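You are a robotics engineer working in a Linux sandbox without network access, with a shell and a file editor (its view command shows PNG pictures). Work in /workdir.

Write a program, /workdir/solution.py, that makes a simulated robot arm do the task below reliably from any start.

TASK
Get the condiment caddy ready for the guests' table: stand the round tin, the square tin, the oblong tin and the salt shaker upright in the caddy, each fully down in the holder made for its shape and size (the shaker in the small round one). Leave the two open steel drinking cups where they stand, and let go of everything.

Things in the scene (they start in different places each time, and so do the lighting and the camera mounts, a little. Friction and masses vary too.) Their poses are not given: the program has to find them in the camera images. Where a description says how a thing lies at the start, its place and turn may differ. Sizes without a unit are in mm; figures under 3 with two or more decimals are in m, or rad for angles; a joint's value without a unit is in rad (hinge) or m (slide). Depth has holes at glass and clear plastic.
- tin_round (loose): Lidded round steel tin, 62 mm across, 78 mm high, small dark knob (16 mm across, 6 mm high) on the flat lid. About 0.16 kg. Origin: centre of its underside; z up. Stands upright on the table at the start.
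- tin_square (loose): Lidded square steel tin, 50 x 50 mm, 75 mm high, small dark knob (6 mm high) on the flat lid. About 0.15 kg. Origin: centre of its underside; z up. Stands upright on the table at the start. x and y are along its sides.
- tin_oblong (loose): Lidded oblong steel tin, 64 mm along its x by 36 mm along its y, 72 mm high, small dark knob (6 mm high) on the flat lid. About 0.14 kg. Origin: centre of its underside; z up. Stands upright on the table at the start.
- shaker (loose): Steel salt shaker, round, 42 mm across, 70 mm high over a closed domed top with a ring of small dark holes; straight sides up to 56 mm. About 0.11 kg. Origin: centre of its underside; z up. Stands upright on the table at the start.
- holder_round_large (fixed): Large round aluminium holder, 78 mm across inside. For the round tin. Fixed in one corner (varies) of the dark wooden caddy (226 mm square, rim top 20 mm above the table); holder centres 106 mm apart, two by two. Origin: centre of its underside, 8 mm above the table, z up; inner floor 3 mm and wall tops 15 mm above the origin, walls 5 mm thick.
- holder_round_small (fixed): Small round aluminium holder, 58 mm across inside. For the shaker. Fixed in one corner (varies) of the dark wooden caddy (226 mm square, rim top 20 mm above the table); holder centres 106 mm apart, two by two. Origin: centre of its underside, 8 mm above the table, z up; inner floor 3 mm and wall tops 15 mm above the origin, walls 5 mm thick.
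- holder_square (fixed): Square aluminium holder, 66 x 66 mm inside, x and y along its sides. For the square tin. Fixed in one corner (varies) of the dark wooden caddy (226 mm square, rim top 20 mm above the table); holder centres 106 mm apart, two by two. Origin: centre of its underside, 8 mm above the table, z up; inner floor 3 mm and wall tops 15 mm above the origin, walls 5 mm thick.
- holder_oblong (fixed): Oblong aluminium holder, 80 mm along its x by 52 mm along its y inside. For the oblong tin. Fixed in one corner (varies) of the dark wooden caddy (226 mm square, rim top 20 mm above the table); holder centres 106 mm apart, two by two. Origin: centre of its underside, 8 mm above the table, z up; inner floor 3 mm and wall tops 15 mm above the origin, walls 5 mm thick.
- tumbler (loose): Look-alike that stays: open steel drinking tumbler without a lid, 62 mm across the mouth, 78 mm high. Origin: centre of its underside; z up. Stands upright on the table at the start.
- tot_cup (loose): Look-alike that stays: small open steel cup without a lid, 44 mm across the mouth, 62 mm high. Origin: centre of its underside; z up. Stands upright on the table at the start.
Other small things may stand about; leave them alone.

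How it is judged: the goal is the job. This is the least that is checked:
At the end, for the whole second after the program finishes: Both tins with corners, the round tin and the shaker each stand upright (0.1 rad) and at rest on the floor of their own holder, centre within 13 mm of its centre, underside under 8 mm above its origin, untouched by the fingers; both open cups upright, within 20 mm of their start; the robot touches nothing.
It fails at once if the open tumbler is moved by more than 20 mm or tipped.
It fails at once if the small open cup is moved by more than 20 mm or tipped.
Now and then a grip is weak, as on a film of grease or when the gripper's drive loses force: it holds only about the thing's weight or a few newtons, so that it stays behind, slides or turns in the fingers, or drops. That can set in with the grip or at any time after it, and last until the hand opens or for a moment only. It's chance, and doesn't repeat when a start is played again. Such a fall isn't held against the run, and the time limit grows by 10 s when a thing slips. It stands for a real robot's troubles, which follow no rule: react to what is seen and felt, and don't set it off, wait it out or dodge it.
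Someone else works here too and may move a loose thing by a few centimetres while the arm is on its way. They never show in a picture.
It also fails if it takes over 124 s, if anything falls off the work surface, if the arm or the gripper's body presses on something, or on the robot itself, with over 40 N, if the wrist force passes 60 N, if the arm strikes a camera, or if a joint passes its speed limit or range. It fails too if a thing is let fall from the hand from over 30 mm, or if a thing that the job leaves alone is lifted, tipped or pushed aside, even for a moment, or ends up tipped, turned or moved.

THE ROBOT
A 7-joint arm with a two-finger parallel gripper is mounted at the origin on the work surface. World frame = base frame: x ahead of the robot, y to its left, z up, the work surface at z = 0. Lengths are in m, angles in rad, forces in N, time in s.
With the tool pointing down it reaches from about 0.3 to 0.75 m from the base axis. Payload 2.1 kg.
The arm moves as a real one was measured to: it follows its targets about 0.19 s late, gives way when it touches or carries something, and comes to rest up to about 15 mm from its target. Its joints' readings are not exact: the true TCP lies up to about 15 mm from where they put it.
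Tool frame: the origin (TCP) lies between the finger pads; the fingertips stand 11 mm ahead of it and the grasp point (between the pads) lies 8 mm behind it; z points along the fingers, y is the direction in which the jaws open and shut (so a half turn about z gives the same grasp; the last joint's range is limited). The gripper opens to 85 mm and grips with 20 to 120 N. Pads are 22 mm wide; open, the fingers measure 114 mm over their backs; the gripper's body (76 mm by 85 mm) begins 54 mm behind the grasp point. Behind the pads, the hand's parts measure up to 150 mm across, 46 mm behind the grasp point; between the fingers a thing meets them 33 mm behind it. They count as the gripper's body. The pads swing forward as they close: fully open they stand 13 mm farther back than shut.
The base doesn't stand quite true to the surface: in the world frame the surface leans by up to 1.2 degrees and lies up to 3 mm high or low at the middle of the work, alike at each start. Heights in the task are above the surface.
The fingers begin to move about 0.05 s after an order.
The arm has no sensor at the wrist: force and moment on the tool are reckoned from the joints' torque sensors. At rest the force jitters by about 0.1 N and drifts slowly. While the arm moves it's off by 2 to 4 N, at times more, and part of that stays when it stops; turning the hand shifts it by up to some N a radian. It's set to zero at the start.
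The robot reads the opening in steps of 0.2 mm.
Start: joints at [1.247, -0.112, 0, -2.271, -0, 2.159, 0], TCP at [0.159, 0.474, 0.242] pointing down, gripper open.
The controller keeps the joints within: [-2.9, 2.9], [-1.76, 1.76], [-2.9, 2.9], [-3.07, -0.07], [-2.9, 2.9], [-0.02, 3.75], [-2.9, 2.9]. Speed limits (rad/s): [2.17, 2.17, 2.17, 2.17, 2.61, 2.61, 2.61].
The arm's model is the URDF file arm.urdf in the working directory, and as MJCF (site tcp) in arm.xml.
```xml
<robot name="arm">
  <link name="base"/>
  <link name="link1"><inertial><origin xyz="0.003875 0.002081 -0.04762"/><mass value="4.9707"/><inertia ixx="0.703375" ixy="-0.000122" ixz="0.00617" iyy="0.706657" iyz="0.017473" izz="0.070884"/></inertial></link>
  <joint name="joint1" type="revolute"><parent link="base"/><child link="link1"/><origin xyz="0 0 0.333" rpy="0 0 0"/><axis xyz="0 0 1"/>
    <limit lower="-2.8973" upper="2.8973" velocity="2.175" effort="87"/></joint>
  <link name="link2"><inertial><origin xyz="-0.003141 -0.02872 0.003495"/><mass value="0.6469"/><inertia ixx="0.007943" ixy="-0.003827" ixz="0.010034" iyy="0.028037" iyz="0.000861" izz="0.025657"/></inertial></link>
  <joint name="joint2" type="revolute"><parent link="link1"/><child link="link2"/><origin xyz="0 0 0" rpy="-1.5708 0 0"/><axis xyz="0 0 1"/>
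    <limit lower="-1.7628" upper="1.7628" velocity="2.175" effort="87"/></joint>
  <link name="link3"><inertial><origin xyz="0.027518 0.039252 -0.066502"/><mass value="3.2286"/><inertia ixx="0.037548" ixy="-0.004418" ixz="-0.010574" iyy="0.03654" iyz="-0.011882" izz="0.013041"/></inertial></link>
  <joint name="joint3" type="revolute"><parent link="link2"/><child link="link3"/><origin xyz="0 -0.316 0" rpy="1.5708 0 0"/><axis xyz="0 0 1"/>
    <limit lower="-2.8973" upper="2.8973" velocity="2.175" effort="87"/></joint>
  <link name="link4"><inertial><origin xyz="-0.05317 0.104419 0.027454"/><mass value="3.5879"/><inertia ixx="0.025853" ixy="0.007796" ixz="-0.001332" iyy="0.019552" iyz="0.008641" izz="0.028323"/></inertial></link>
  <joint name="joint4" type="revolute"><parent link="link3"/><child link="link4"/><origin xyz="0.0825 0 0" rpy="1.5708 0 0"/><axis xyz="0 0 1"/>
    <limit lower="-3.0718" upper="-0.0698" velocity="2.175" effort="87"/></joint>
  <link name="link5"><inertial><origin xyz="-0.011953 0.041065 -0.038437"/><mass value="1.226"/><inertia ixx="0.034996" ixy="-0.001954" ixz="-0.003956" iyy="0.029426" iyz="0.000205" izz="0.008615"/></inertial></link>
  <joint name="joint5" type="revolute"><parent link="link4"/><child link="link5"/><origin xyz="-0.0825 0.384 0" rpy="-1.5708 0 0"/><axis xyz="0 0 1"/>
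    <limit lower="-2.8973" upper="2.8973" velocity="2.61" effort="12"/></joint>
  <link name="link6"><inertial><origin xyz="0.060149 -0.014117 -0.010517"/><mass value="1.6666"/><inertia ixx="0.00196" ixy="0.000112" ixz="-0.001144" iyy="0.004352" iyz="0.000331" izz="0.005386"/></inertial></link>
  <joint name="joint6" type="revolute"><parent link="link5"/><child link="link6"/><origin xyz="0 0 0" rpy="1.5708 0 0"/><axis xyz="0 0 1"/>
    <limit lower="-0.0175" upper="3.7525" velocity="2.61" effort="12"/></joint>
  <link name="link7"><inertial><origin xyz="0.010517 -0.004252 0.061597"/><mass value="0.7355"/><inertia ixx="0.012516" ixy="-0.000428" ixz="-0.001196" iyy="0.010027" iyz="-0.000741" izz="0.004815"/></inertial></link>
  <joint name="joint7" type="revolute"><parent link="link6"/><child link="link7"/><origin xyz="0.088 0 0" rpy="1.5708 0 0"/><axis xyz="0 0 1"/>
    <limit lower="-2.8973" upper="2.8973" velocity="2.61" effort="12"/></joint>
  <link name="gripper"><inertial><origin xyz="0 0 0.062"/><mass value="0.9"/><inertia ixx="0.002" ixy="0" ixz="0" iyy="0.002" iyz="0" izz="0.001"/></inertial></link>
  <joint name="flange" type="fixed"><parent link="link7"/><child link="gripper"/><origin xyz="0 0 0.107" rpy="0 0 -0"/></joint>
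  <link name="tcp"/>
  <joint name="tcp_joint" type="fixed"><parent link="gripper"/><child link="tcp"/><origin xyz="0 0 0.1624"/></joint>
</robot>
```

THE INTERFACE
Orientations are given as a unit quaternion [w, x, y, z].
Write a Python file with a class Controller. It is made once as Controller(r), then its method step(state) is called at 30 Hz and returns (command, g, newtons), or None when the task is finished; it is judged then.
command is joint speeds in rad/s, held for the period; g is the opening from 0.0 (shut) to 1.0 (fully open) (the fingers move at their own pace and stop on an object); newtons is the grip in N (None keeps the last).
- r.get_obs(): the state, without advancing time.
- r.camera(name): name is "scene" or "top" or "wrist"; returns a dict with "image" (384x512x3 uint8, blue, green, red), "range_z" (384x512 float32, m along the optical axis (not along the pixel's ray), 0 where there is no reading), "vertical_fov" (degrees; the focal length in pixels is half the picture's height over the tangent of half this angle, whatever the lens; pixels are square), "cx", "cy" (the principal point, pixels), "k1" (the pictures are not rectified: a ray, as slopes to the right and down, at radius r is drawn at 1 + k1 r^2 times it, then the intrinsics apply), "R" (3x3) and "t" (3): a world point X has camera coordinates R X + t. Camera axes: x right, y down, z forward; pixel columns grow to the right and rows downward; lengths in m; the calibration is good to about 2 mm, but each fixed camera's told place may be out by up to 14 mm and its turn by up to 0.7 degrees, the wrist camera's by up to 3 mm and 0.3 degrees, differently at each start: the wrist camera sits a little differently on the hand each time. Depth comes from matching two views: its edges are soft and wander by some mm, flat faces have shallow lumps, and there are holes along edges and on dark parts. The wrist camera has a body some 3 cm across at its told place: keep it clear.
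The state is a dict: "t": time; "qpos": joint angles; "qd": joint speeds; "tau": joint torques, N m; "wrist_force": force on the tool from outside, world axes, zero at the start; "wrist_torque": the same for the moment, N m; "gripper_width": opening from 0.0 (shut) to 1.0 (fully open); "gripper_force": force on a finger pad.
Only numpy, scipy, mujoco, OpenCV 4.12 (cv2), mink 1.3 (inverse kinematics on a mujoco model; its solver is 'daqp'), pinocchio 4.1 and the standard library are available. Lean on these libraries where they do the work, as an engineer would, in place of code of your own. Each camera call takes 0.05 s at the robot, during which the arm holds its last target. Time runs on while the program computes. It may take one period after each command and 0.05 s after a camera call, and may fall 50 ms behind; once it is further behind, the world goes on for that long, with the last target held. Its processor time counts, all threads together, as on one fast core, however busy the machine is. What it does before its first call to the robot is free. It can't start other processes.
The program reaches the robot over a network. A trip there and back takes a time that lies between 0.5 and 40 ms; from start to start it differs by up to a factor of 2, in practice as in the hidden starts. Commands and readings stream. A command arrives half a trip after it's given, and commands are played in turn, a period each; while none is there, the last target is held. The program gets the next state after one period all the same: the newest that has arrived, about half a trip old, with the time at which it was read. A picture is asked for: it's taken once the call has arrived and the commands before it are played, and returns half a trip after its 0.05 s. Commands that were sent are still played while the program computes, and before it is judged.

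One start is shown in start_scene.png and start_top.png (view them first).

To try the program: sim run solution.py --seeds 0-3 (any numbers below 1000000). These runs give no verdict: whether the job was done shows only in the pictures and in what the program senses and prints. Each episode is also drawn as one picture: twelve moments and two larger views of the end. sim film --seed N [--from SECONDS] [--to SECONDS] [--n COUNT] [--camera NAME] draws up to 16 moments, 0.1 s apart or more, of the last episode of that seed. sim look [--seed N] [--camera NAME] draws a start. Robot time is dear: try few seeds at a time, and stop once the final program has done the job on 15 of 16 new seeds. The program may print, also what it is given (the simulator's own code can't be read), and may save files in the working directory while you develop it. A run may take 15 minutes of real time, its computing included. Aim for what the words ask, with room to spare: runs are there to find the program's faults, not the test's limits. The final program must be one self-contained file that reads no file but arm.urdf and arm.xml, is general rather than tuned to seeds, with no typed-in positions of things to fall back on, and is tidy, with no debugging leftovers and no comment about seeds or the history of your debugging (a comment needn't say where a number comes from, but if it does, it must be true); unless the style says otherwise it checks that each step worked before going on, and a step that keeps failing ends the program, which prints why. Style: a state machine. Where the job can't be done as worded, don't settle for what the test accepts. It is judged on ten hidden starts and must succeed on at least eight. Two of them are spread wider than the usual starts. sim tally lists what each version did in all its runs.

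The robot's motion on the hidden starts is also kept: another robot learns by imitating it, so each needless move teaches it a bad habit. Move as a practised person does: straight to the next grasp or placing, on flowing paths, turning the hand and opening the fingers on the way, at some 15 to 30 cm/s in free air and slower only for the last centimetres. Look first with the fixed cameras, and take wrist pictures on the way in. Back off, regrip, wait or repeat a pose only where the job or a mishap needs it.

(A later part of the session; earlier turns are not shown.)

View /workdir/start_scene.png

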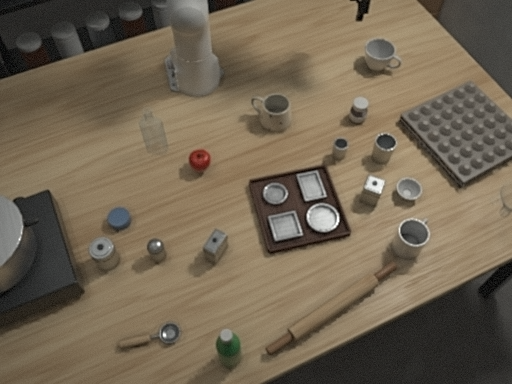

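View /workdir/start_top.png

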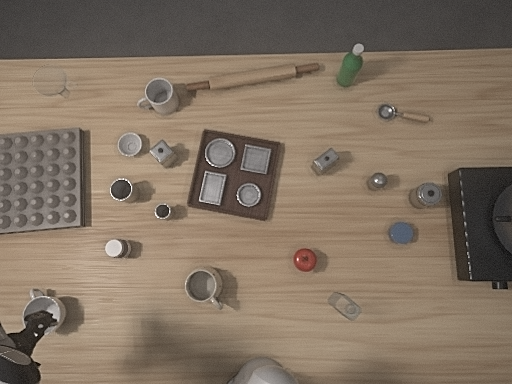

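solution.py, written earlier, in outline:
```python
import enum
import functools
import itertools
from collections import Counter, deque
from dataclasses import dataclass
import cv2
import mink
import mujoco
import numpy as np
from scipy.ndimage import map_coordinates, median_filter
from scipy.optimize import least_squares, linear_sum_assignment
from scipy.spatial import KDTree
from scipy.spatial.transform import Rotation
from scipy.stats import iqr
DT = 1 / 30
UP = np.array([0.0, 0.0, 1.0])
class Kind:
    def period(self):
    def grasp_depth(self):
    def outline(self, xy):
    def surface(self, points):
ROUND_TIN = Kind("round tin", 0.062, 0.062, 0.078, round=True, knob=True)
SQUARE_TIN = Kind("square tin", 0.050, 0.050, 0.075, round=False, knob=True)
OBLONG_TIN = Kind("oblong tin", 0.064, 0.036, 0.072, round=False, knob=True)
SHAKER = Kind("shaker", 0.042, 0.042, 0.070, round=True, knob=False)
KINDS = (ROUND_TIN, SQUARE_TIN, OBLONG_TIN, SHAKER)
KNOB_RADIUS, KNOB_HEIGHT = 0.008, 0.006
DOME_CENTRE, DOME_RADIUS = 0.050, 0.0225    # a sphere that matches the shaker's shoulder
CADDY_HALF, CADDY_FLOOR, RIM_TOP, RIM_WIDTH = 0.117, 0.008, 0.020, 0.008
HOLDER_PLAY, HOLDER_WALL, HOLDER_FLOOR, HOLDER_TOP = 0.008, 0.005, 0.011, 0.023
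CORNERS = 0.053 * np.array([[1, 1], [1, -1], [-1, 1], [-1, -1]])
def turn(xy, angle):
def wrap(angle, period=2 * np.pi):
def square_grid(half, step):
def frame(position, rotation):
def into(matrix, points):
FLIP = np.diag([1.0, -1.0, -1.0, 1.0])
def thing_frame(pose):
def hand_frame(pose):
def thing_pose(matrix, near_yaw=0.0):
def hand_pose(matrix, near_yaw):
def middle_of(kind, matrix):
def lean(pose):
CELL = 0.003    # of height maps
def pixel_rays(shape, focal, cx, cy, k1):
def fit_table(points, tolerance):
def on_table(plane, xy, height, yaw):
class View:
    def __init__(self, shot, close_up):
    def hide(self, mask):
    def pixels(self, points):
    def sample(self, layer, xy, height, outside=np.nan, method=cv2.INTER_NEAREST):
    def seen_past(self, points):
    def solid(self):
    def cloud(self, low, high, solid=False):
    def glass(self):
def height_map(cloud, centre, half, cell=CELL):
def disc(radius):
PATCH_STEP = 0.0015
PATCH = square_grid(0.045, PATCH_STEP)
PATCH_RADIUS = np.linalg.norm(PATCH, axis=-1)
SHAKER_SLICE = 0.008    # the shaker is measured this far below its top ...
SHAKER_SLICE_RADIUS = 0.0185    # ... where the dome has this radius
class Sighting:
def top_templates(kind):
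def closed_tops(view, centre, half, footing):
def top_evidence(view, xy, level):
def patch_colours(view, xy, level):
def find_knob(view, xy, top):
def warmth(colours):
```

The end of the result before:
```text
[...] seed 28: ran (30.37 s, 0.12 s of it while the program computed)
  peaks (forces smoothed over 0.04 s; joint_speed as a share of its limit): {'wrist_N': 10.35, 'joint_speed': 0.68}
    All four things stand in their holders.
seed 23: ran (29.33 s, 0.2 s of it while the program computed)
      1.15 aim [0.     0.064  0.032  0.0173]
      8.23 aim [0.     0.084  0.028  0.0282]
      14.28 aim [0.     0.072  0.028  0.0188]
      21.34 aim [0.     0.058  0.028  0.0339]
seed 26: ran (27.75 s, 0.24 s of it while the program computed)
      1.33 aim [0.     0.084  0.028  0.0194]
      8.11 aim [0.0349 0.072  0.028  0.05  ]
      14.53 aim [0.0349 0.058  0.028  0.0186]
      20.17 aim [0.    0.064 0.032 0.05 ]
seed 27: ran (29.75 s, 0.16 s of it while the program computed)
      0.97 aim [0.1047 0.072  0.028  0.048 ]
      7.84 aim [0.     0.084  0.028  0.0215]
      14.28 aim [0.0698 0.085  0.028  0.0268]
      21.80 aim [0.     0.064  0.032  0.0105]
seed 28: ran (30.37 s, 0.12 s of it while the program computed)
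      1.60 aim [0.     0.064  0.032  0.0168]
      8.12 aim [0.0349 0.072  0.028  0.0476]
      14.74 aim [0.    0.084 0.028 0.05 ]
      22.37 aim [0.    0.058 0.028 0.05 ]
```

```bash
cd /workdir; cat > t6.py <<'EOF'
import pickle
from solution import *
log,pics=pickle.load(open('data/run26.pkl','rb'))
class R:
    def camera(s,n): return next(p[3] for p in pics if p[0]==n)
for goal in ((.32,-.45),(.25,-.5),(.5,-.45),(.76,-.1),(.33,0)):
    c=Controller(R()); c.step(log[0]); a=c.arm; a.halt()
    c.travel(np.r_[goal,0,0,0,-.5],.155); P=[];Q=[];E=[]
    while a.strokes:
        a.command(); P.append(a.pose()[:3]); Q.append(a.planned.q); E.append(abs(a.reach_task.compute_error(a.planned)).max())
    P=np.array(P);Q=np.array(Q)
    print(goal,'rmin %.3f vmax %.2f qd %.2f err %.4f q3 %.2f T %.1f'%(np.linalg.norm(P[:,:2],axis=1).min(),np.linalg.norm(np.diff(P,axis=0),axis=1).max()*30,abs(np.diff(Q,axis=0)).max()*30,max(E),abs(Q[:,2]).max(),len(P)/30))
EOF
python3 t6.py; sed -n '/^class Controller/,/def seated/p' solution.py | head -60; sim run solution.py --seeds 1000-1007 2>&1 | tee fin1.txt | cut -c1-220
```

```text
(0.32, -0.45) rmin 0.366 vmax 0.29 qd 0.78 err 0.0000 q3 0.00 T 4.0
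(0.25, -0.5) rmin 0.354 vmax 0.30 qd 0.84 err 0.0000 q3 0.00 T 4.1
(0.5, -0.45) rmin 0.358 vmax 0.27 qd 0.87 err 0.0000 q3 0.00 T 4.2
(0.76, -0.1) rmin 0.453 vmax 0.26 qd 1.35 err 0.0000 q3 0.00 T 3.6
(0.33, 0) rmin 0.310 vmax 0.26 qd 0.84 err 0.0000 q3 0.00 T 2.3
class Controller:
    """Each state is a generator that yields once per control period and returns the next state."""

    def __init__(self, robot):
        self.robot, self.arm = robot, Arm()
        self.opening, self.sensed = JAW_RANGE, None
        self.push = 0.0                 # smoothed upward force on the tool
        self.mount = None               # the wrist camera in the tool frame
        self.camera_error = np.zeros(3)
        self.first_view = self.caddy = self.obstacles = self.table_z = None
        self.drift = np.zeros(2)        # from the top camera's places to the arm's
        self.poses = {}                 # of the things that still have to be placed
        self.footing = dict.fromkeys(KINDS, 0.0)    # heights of their undersides
        self.seen_close, self.placed = set(), set()
        self.postponed = set()          # fallen things that wait for their neighbours to be cleared
        self.kind = self.plan = None    # the thing in work, and its grasp
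        self.held = None                # its frame in the tool frame, while it's held
        self.mishaps = Counter()
        self.machine = self.run()

    def step(self, state):
        self.sensed = state
        self.push += 0.5 * (state["wrist_force"][2] - self.push)
        self.arm.sense(state)
        if next(self.machine, State.DONE) is State.DONE:
            return None
        return self.arm.command(), self.opening / JAW_RANGE, GRIP_FORCE

    def run(self):
        state = State.SURVEY
        try:
            while state is not State.DONE:
                try:
                    state = yield from getattr(self, state.name.lower())()
                except LostGrip:
                    self.arm.halt()
                    self.poses[self.kind] = thing_pose(self.arm.hand() @ self.held)
                    self.held, self.opening, self.arm.touching = None, self.plan.opening, False
                    state = self.mishap("it slipped from the fingers", State.SEARCH)
            print("All four things stand in their holders.")
        except GiveUp as reason:
            print(f"Giving up in state {state.name}: {reason}.")

    def mishap(self, problem, next_state):
        subject = self.kind.name if self.kind else "survey"
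        print(f"{self.sensed['t']:.1f} s, {subject}: {problem}")
        self.mishaps[subject] += 1
        if self.mishaps[subject] > MAX_MISHAPS:
            raise GiveUp(f"too many mishaps with the {subject}")
        return next_state

    # ------------------------------------------------------------ sensing

    @property
    def gap(self):
        return self.sensed["gripper_width"] * JAW_RANGE

    def calibrate_wrist(self):
        """Note how the camera sits on the resting hand. The open fingers show its sideways error."""
        view, hand = View(self.robot.camera("wrist"), close_up=True), self.arm.hand()
seed 1000: ran (28.15 s, 0.14 s of it while the program computed)
  peaks (forces smoothed over 0.04 s; joint_speed as a share of its limit): {'wrist_N': 9.9, 'joint_speed': 0.53}; upsets: ['tin_round was moved 30 mm at 1.6 s']
  printed:
    All four things stand in their holders.
seed 1001: ran (28.09 s, 0.13 s of it while the program computed)
  peaks (forces smoothed over 0.04 s; joint_speed as a share of its limit): {'wrist_N': 15.1, 'joint_speed': 0.63}; upsets: ['tin_round was moved 31 mm at 1.6 s']
  printed:
    All four things stand in their holders.
seed 1002: ran (29.19 s, 0.28 s of it while the program computed)
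  peaks (forces smoothed over 0.04 s; joint_speed as a share of its limit): {'wrist_N': 13.89, 'joint_speed': 0.67}
  printed:
    All four things stand in their holders.
seed 1003: ran (26.82 s, 0.09 s of it while the program computed)
  peaks (forces smoothed over 0.04 s; joint_speed as a share of its limit): {'wrist_N': 14.77, 'joint_speed': 0.76}; upsets: ['tin_round was moved 34 mm at 1.7 s']
  printed:
    All four things stand in their holders.
seed 1004: ran (30.78 s, 0.14 s of it while the program computed)
  peaks (forces smoothed over 0.04 s; joint_speed as a share of its limit): {'wrist_N': 15.2, 'joint_speed': 0.36}; upsets: ['tin_round was moved 32 mm at 8.3 s']
  printed:
    All four things stand in their holders.
seed 1005: ran (31.21 s, 0.15 s of it while the program computed)
  peaks (forces smoothed over 0.04 s; joint_speed as a share of its limit): {'wrist_N': 13.02, 'joint_speed': 0.77}
  printed:
    All four things stand in their holders.
seed 1006: ran (29.28 s, 0.11 s of it while the program computed)
  peaks (forces smoothed over 0.04 s; joint_speed as a share of its limit): {'wrist_N': 15.91, 'joint_speed': 0.39}; upsets: ['tin_round was moved 27 mm at 1.6 s']
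  printed:
    All four things stand in their holders.
seed 1007: ran (30.87 s, 0.13 s of it while the program computed)
  peaks (forces smoothed over 0.04 s; joint_speed as a share of its limit): {'wrist_N': 11.52, 'joint_speed': 0.39}; upsets: ['tin_round was moved 19 mm at 5.1 s']
  printed:
    All four things stand in their holders.
seed 1000 drawn, picture: /workdir/pics/film_92_1000.png
seed 1001 drawn, picture: /workdir/pics/film_92_1001.png
seed 1002 drawn, picture: /workdir/pics/film_92_1002.png
seed 1003 drawn, picture: /workdir/pics/film_92_1003.png
seed 1004 drawn, picture: /workdir/pics/film_92_1004.png
seed 1005 drawn, picture: /workdir/pics/film_92_1005.png
seed 1006 drawn, picture: /workdir/pics/film_92_1006.png
seed 1007 drawn, picture: /workdir/pics/film_92_1007.png
8 run
```

View /workdir/pics/film_92_1005.png

```bash
cd /workdir; sim run solution.py --seeds 1008-1015 2>&1 | tee fin2.txt | grep -v "printed:" | cut -c1-220; python3 -c "
import cv2; print(cv2.imread('pics/film_92_1005.png').shape)"
```

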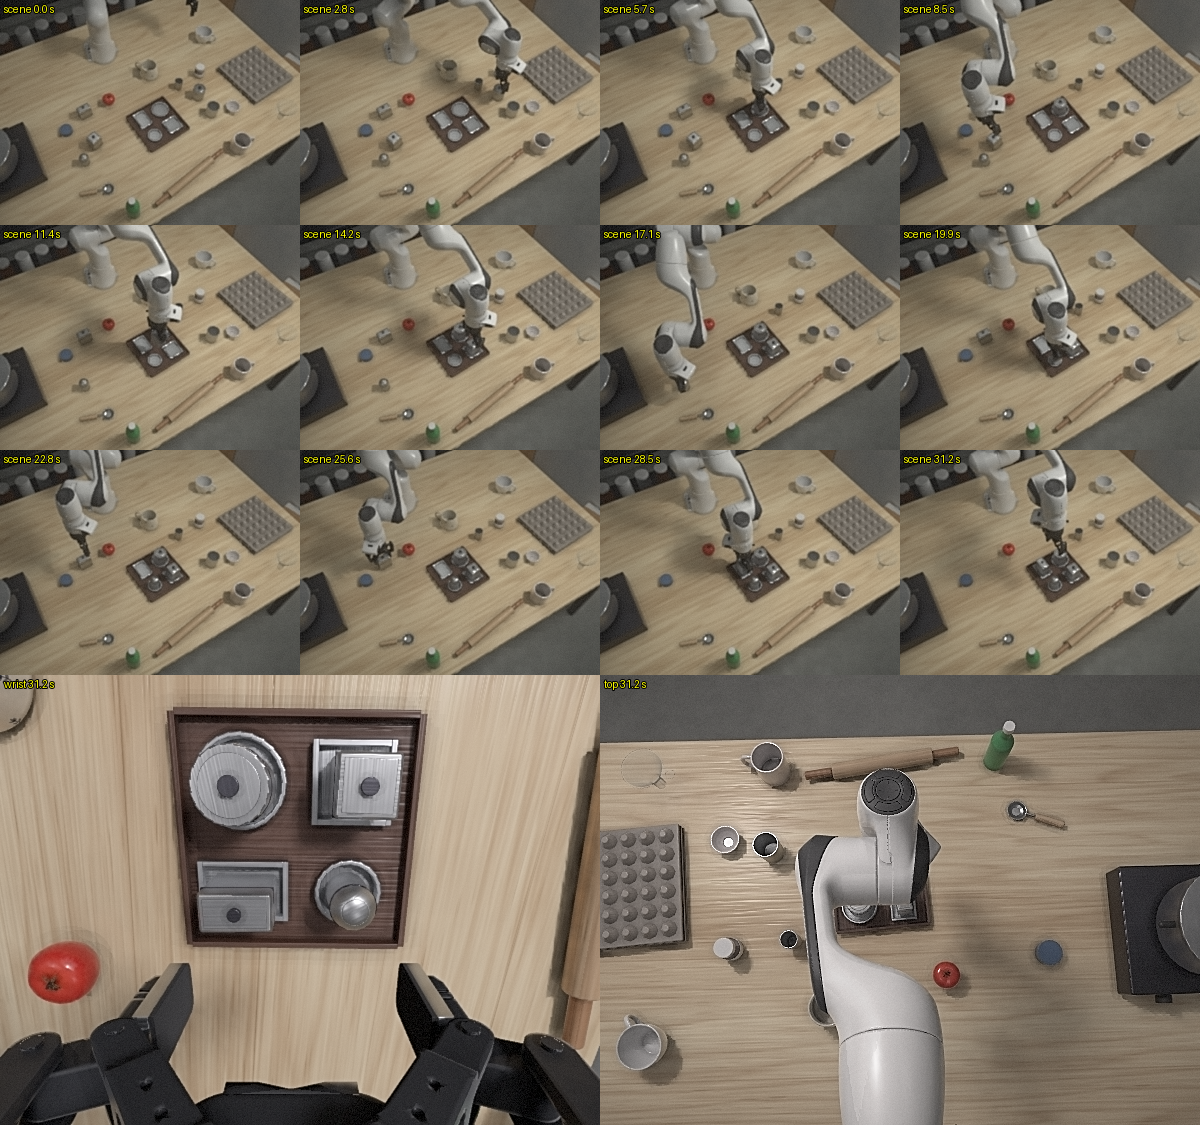

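```text
seed 1008: ran (30.07 s, 0.1 s of it while the program computed)
  peaks (forces smoothed over 0.04 s; joint_speed as a share of its limit): {'wrist_N': 11.56, 'joint_speed': 0.42}; upsets: ['tin_round was moved 19 mm at 2.3 s']
    All four things stand in their holders.
seed 1009: ran (31.67 s, 0.12 s of it while the program computed)
  peaks (forces smoothed over 0.04 s; joint_speed as a share of its limit): {'wrist_N': 13.43, 'joint_speed': 0.39}; upsets: ['tin_round was moved 32 mm at 1.1 s']
    All four things stand in their holders.
seed 1010: ran (30.19 s, 0.11 s of it while the program computed)
  peaks (forces smoothed over 0.04 s; joint_speed as a share of its limit): {'wrist_N': 13.29, 'joint_speed': 0.35}
    All four things stand in their holders.
seed 1011: ran (30.12 s, 0.12 s of it while the program computed)
  peaks (forces smoothed over 0.04 s; joint_speed as a share of its limit): {'wrist_N': 15.84, 'joint_speed': 0.48}; upsets: ['tin_round was moved 32 mm at 3.1 s']
    All four things stand in their holders.
seed 1012: ran (30.42 s, 0.12 s of it while the program computed)
  peaks (forces smoothed over 0.04 s; joint_speed as a share of its limit): {'wrist_N': 11.43, 'joint_speed': 0.4}
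    All four things stand in their holders.
seed 1013: ran (35.34 s, 0.14 s of it while the program computed)
  peaks (forces smoothed over 0.04 s; joint_speed as a share of its limit): {'wrist_N': 10.27, 'joint_speed': 0.46}; upsets: ['tin_round was moved 30 mm at 8.9 s']
    11.8 s, round tin: it slipped from the fingers
    All four things stand in their holders.
seed 1014: ran (29.52 s, 0.16 s of it while the program computed)
  peaks (forces smoothed over 0.04 s; joint_speed as a share of its limit): {'wrist_N': 12.14, 'joint_speed': 0.4}
    All four things stand in their holders.
seed 1015: ran (28.92 s, 0.1 s of it while the program computed)
  peaks (forces smoothed over 0.04 s; joint_speed as a share of its limit): {'wrist_N': 13.14, 'joint_speed': 0.45}; upsets: ['tin_round was moved 29 mm at 7.5 s']
    All four things stand in their holders.
seed 1008 drawn, picture: /workdir/pics/film_100_1008.png
seed 1009 drawn, picture: /workdir/pics/film_100_1009.png
seed 1010 drawn, picture: /workdir/pics/film_100_1010.png
seed 1011 drawn, picture: /workdir/pics/film_100_1011.png
seed 1012 drawn, picture: /workdir/pics/film_100_1012.png
seed 1013 drawn, picture: /workdir/pics/film_100_1013.png
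seed 1014 drawn, picture: /workdir/pics/film_100_1014.png
seed 1015 drawn, picture: /workdir/pics/film_100_1015.png
8 run
(1125, 1200, 3)
```

```bash
cd /workdir; python3 - <<'EOF'
import cv2,numpy as np
W=[];D=[]
for s in range(1000,1016):
    im=cv2.imread(f'pics/film_{92 if s<1008 else 100}_{s}.png')
    w=im[675:1000,100:500].copy(); cv2.putText(w,str(s),(5,318),0,.7,(0,0,255),2); W.append(w)
    a,b=im[:225,:300],im[450:675,900:]
    ga,gb=[cv2.cvtColor(x,cv2.COLOR_BGR2GRAY) for x in (a,b)]
    d=cv2.resize(np.dstack([gb,gb,ga]),None,fx=1.6,fy=1.6,interpolation=cv2.INTER_CUBIC); cv2.putText(d,str(s),(5,350),0,.7,(0,255,255),2); D.append(d)
for n,L in (('a',W),('b',D)): cv2.imwrite(n+'.png',np.vstack([np.hstack(L[i:i+4]) for i in range(0,16,4)]))
EOF
sim film --seed 1013 --from 10.6 --to 15.5 --n 12; sim tally | tail -30 | cut -c1-200
```

View /workdir/a.png

View /workdir/b.png

```text
picture: /workdir/pics/part_2_1013.png
versions 1-2: 34 runs
version 3, dev.py: 2 runs, on seeds 0-1; peak wrist force 50 N, highest fall 0 mm, largest shift of a thing to be left alone 0 mm
version 4, dev.py: 2 runs, on seeds 0-1; peak wrist force 13 N, highest fall 0 mm, largest shift of a thing to be left alone 0 mm
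version 5, dev.py: 8 runs, on seeds 2-9; peak wrist force 16 N, highest fall 0 mm, largest shift of a thing to be left alone 0 mm
version 6, dev.py: 4 runs, on seeds 10-13; peak wrist force 15 N, highest fall 28 mm, largest shift of a thing to be left alone 0 mm
version 7, dev.py: 4 runs, on seeds 10-13; peak wrist force 18 N, highest fall 34 mm, largest shift of a thing to be left alone 0 mm
version 8, dev.py: 6 runs, on seeds 14-19; peak wrist force 14 N, highest fall 72 mm, largest shift of a thing to be left alone 0 mm
version 9, dev.py: 6 runs, on seeds 14-19; peak wrist force 16 N, highest fall 83 mm, largest shift of a thing to be left alone 0 mm
version 10, dev.py: 4 runs, on seeds 18-21; peak wrist force 17 N, highest fall 83 mm, largest shift of a thing to be left alone 0 mm
version 11, dev.py: 4 runs, on seeds 10-13; peak wrist force 15 N, highest fall 20 mm, largest shift of a thing to be left alone 0 mm
version 12, dev.py: 6 runs, on seeds 20-25; peak wrist force 17 N, highest fall 6 mm, largest shift of a thing to be left alone 0 mm
version 13, dev.py: 4 runs, on seeds 23,26-28; peak wrist force 15 N, highest fall 0 mm, largest shift of a thing to be left alone 0 mm
version 14, solution.py as it stands: 16 runs, on seeds 1000-1015; peak wrist force 16 N, highest fall 0 mm, largest shift of a thing to be left alone 0 mm
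```

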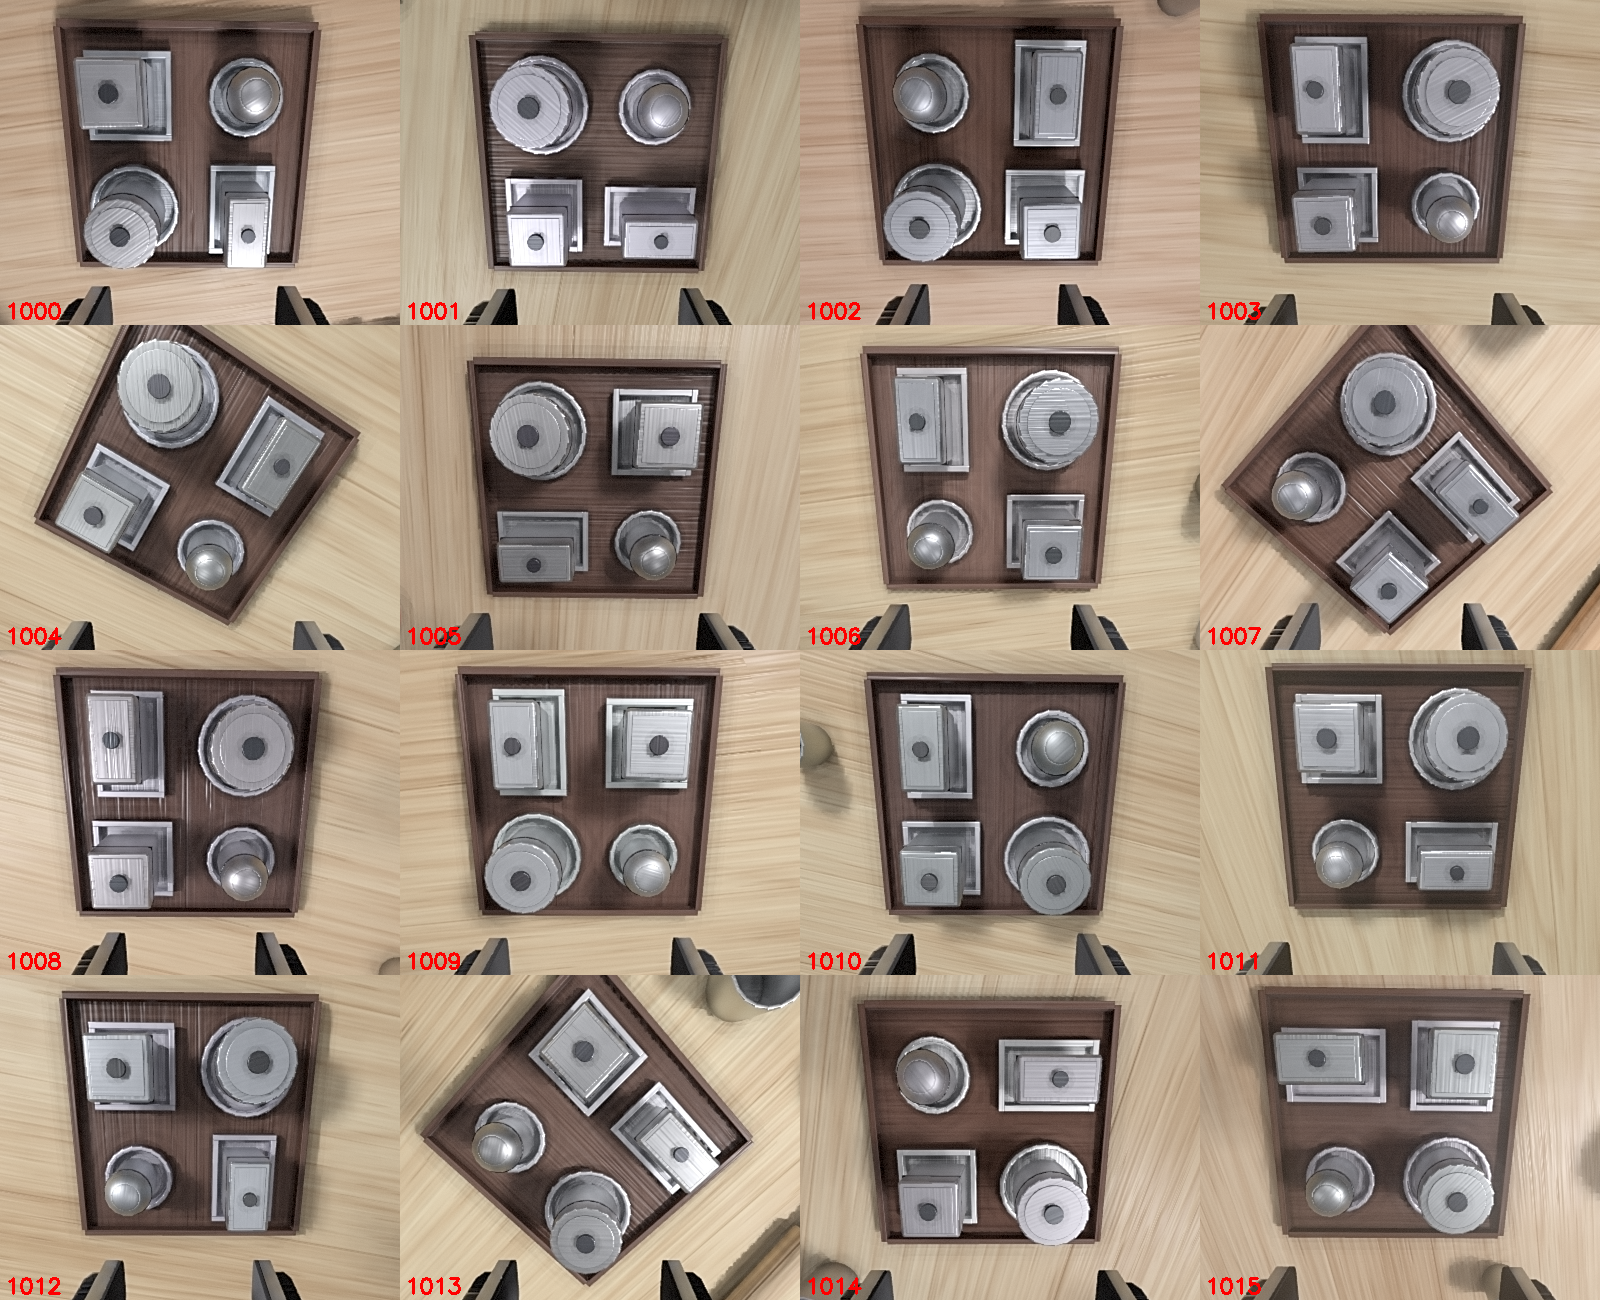

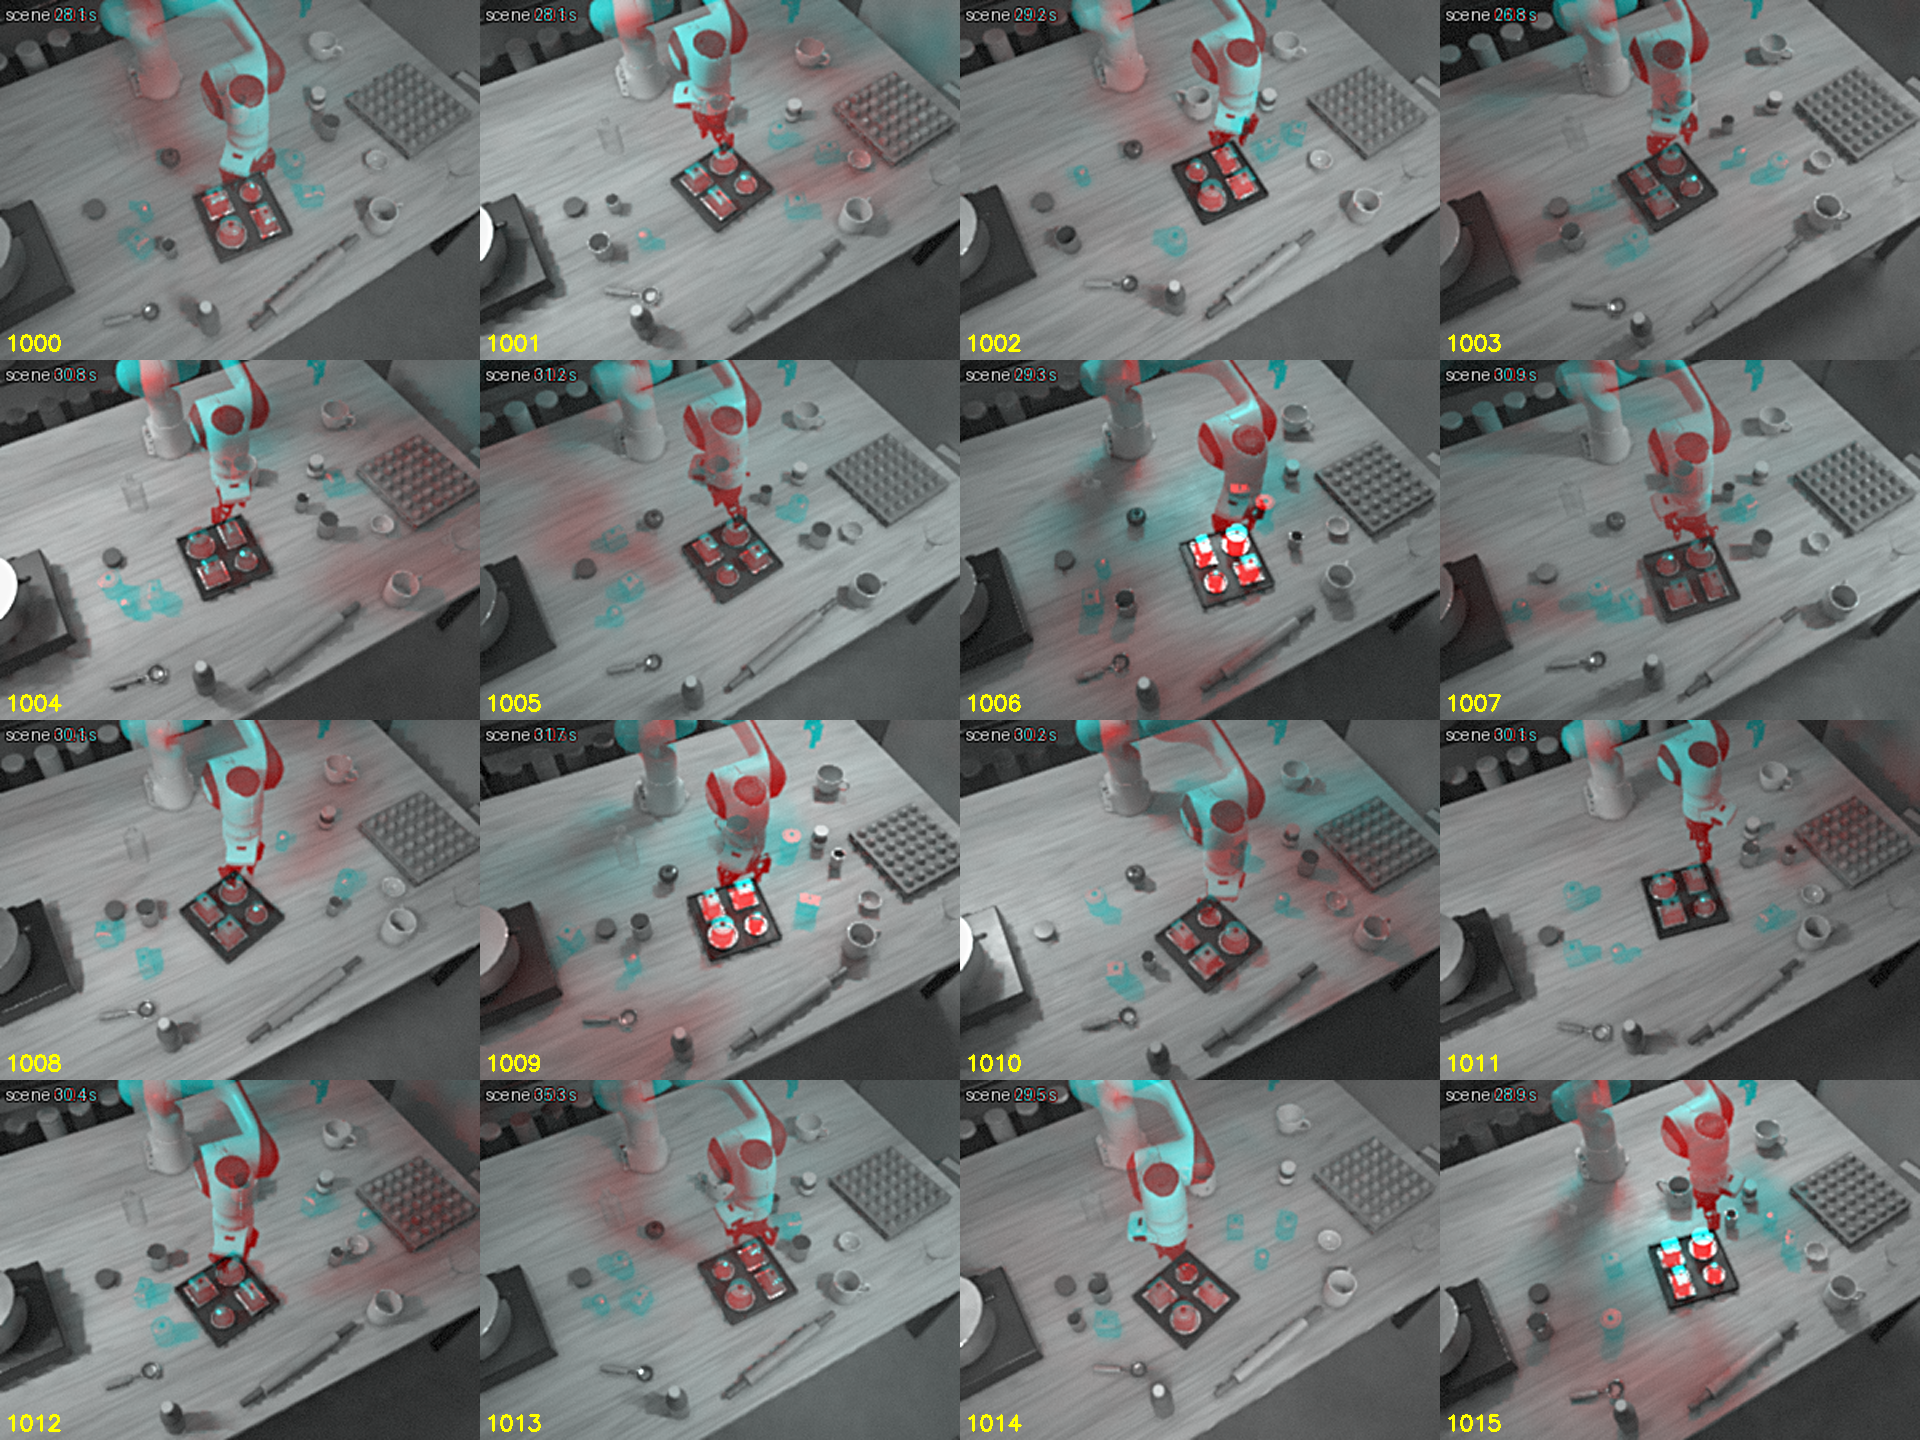

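View /workdir/pics/part_2_1013.png

```bash
cd /workdir; python3 -m pyflakes solution.py; grep -nE "open\(|pickle|dbg|DBG|seed|from_xml|print\(" solution.py; grep -n "#" solution.py | grep -v -- "-----" | cut -c1-140 | head -90; cat fin1.txt fin2.txt | grep -c "was moved"
```

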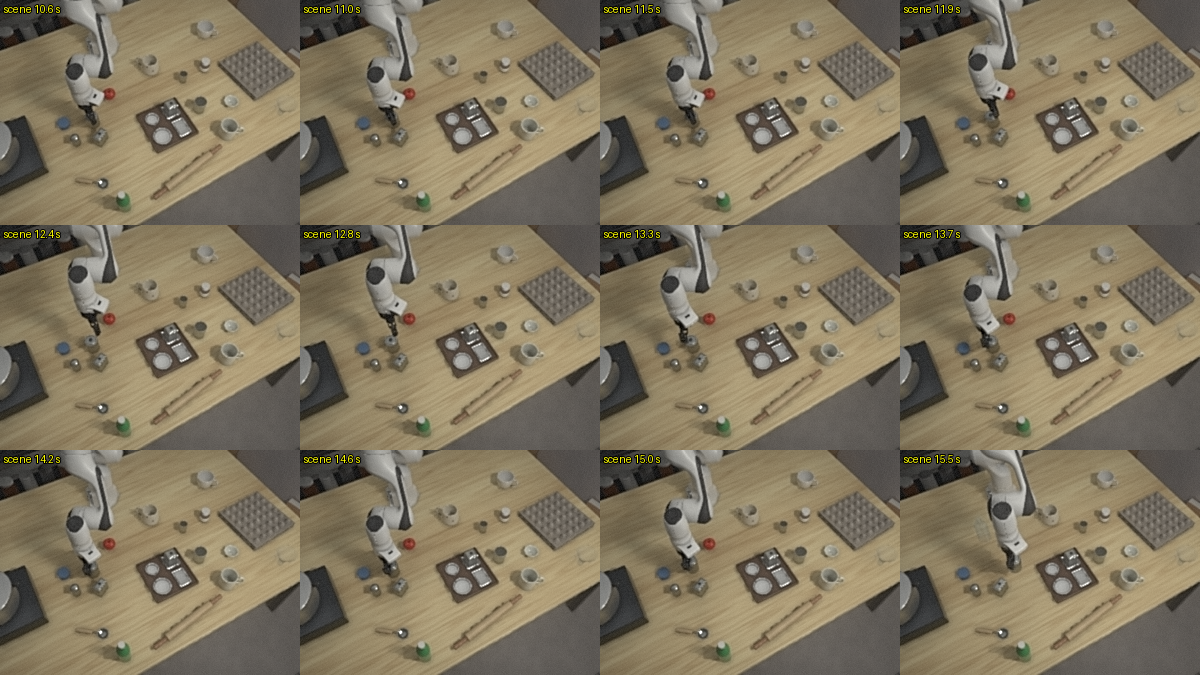

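```text
679:        self.model = mujoco.MjModel.from_xml_path("arm.xml")
1003:            print("All four things stand in their holders.")
1005:            print(f"Giving up in state {state.name}: {reason}.")
1009:        print(f"{self.sensed['t']:.1f} s, {subject}: {problem}")
1330:    def until_open(self):
1354:            yield from self.until_open()
1616:        yield from self.until_open()
38:    length: float   # along its x
39:    width: float    # along its y
78:DOME_CENTRE, DOME_RADIUS = 0.050, 0.0225    # a sphere that matches the shaker's shoulder
112:# A pose is (x, y, z, lean about x, lean about y, yaw). With no lean a thing stands upright and
113:# the hand points straight down.
148:CELL = 0.003    # of height maps
265:SHAKER_SLICE = 0.008    # the shaker is measured this far below its top ...
266:SHAKER_SLICE_RADIUS = 0.0185    # ... where the dome has this radius
272:    pose: np.ndarray    # of its underside
273:    misfit: float       # up to about 1 for a true match
353:        # From afar the colours keep their edges better than the depth does.
374:        else:   # a dome has no knob and, unlike a jar's flat lid, is shaded unevenly
419:    if np.mean(np.abs(fit.fun) > 0.004) > 0.02:     # strays pull on the first fit, but hardly on this one
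556:        # Coarse search: the walls, which stand out from their surroundings, against the model's.
563:        # Fine fit of place, turn and the plane underneath.
598:    # Pose: dark wood along the rim and on the cross between the holders, bright spots within.
612:    # Layout: which holder's outline, with which turn, fits which corner.
626:TURN_RADIUS = 0.17      # a turn is paced like a path this far from its axis
674:    LAG = 0.13          # beyond the delay, made the same in every direction
675:    SETTLING = 0.25     # time constant of the estimate of unexplained torques
686:        self.touching = False       # while true, contact isn't mistaken for sag
687:        self.drag = np.zeros(7)     # torques that the model doesn't explain
688:        self.push_through = np.zeros(7)     # the part of the target that overcomes friction
793:    return np.array([[0, 0.012, opening / 2 + 0.015, 0.011],     # fingertips
794:                     [0, 0.016, opening / 2 + 0.024, -0.020],    # finger links
795:                     [0, 0.020, 0.075, -0.046],                  # knuckles
796:                     [0, 0.040, 0.045, -0.060],                  # body
797:                     [-0.08, 0.022, 0.022, -0.110],              # wrist camera
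798:                     [0, 0.070, 0.070, -0.160]])                 # wrist
808:        rims = (cloud[:, 2] > 0.033) & (cloud[:, 2] < 0.09)     # thin walls read too low from afar
898:LOOK_HEIGHT = 0.155     # of the TCP, for the first wrist picture of a thing
899:TURNING_HEIGHT = 0.20   # of the TCP, for slanting the hand
900:SEARCH_HEIGHT = 0.30    # of the TCP, for a wide wrist picture
901:HEADROOM = 0.022        # over whatever the hand or its load passes
902:INNER_RADIUS = 0.39     # paths bow outwards so that their middle is this far from the base
903:CONTACT_FORCE = 9.0     # more than the force reading errs by while the arm moves
904:WRIST_RANGE = 2.5       # of the last joint
905:MAX_MISHAPS = 8         # for each thing
907:# Grasps from the most to the least comfortable: play on each side, raised by, aside, cost.
913:    SURVEY = enum.auto()    # find everything with the top camera
914:    CHOOSE = enum.auto()    # pick the next thing and how to grasp it
915:    REACH = enum.auto()     # travel to it, and find it with the wrist camera
916:    GRASP = enum.auto()     # come down around it and close the fingers
917:    CARRY = enum.auto()     # bring it over its holder
918:    LOWER = enum.auto()     # set it down in the holder
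919:    RELEASE = enum.auto()   # let go, and check that it's seated
920:    INSPECT = enum.auto()   # withdraw and check the whole caddy
921:    SEARCH = enum.auto()    # after a mishap: find the thing again
922:    PICK_UP = enum.auto()   # after a mishap: grasp a thing that leans or lies
923:    PUT_DOWN = enum.auto()  # after a mishap: put it on the table, upright if it can be, to grasp it anew
939:    yaw: float          # of the hand
940:    span: float         # of the thing between the pads
942:    depth: float = 0.0  # of the TCP below the thing's top
943:    aside: float = 0.0  # of the TCP from the thing's axis, along the pads
970:        self.push = 0.0                 # smoothed upward force on the tool
971:        self.mount = None               # the wrist camera in the tool frame
974:        self.drift = np.zeros(2)        # from the top camera's places to the arm's
975:        self.poses = {}                 # of the things that still have to be placed
976:        self.footing = dict.fromkeys(KINDS, 0.0)    # heights of their undersides
978:        self.postponed = set()          # fallen things that wait for their neighbours to be cleared
979:        self.kind = self.plan = None    # the thing in work, and its grasp
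980:        self.held = None                # its frame in the tool frame, while it's held
1072:        # Once the caddy has fixed the map, a large offset means that the thing itself was moved.
1194:            level = np.arctan2(-matrix[2, 1], -matrix[2, 0])    # the roll at which the jaws are level
1199:        styles = ((0.011, 0, 0), (0.006, 0, 1.0), (0.006, 0.008, 4.0))    # play, drawn back by, cost
1205:            if abs(cos) > 0.01:     # as far from the nearer end as the palm allows
1231:            # Lying, with its top towards the robot and room there for the slanted hand.
1356:        # The pads centre the thing and square it up; only its swing and slide between them remain.
1491:            self.look()     # it may have slid down in the fingers
1581:        # Slanting the hand changes the error of the joints' readings, so look again.
11
```

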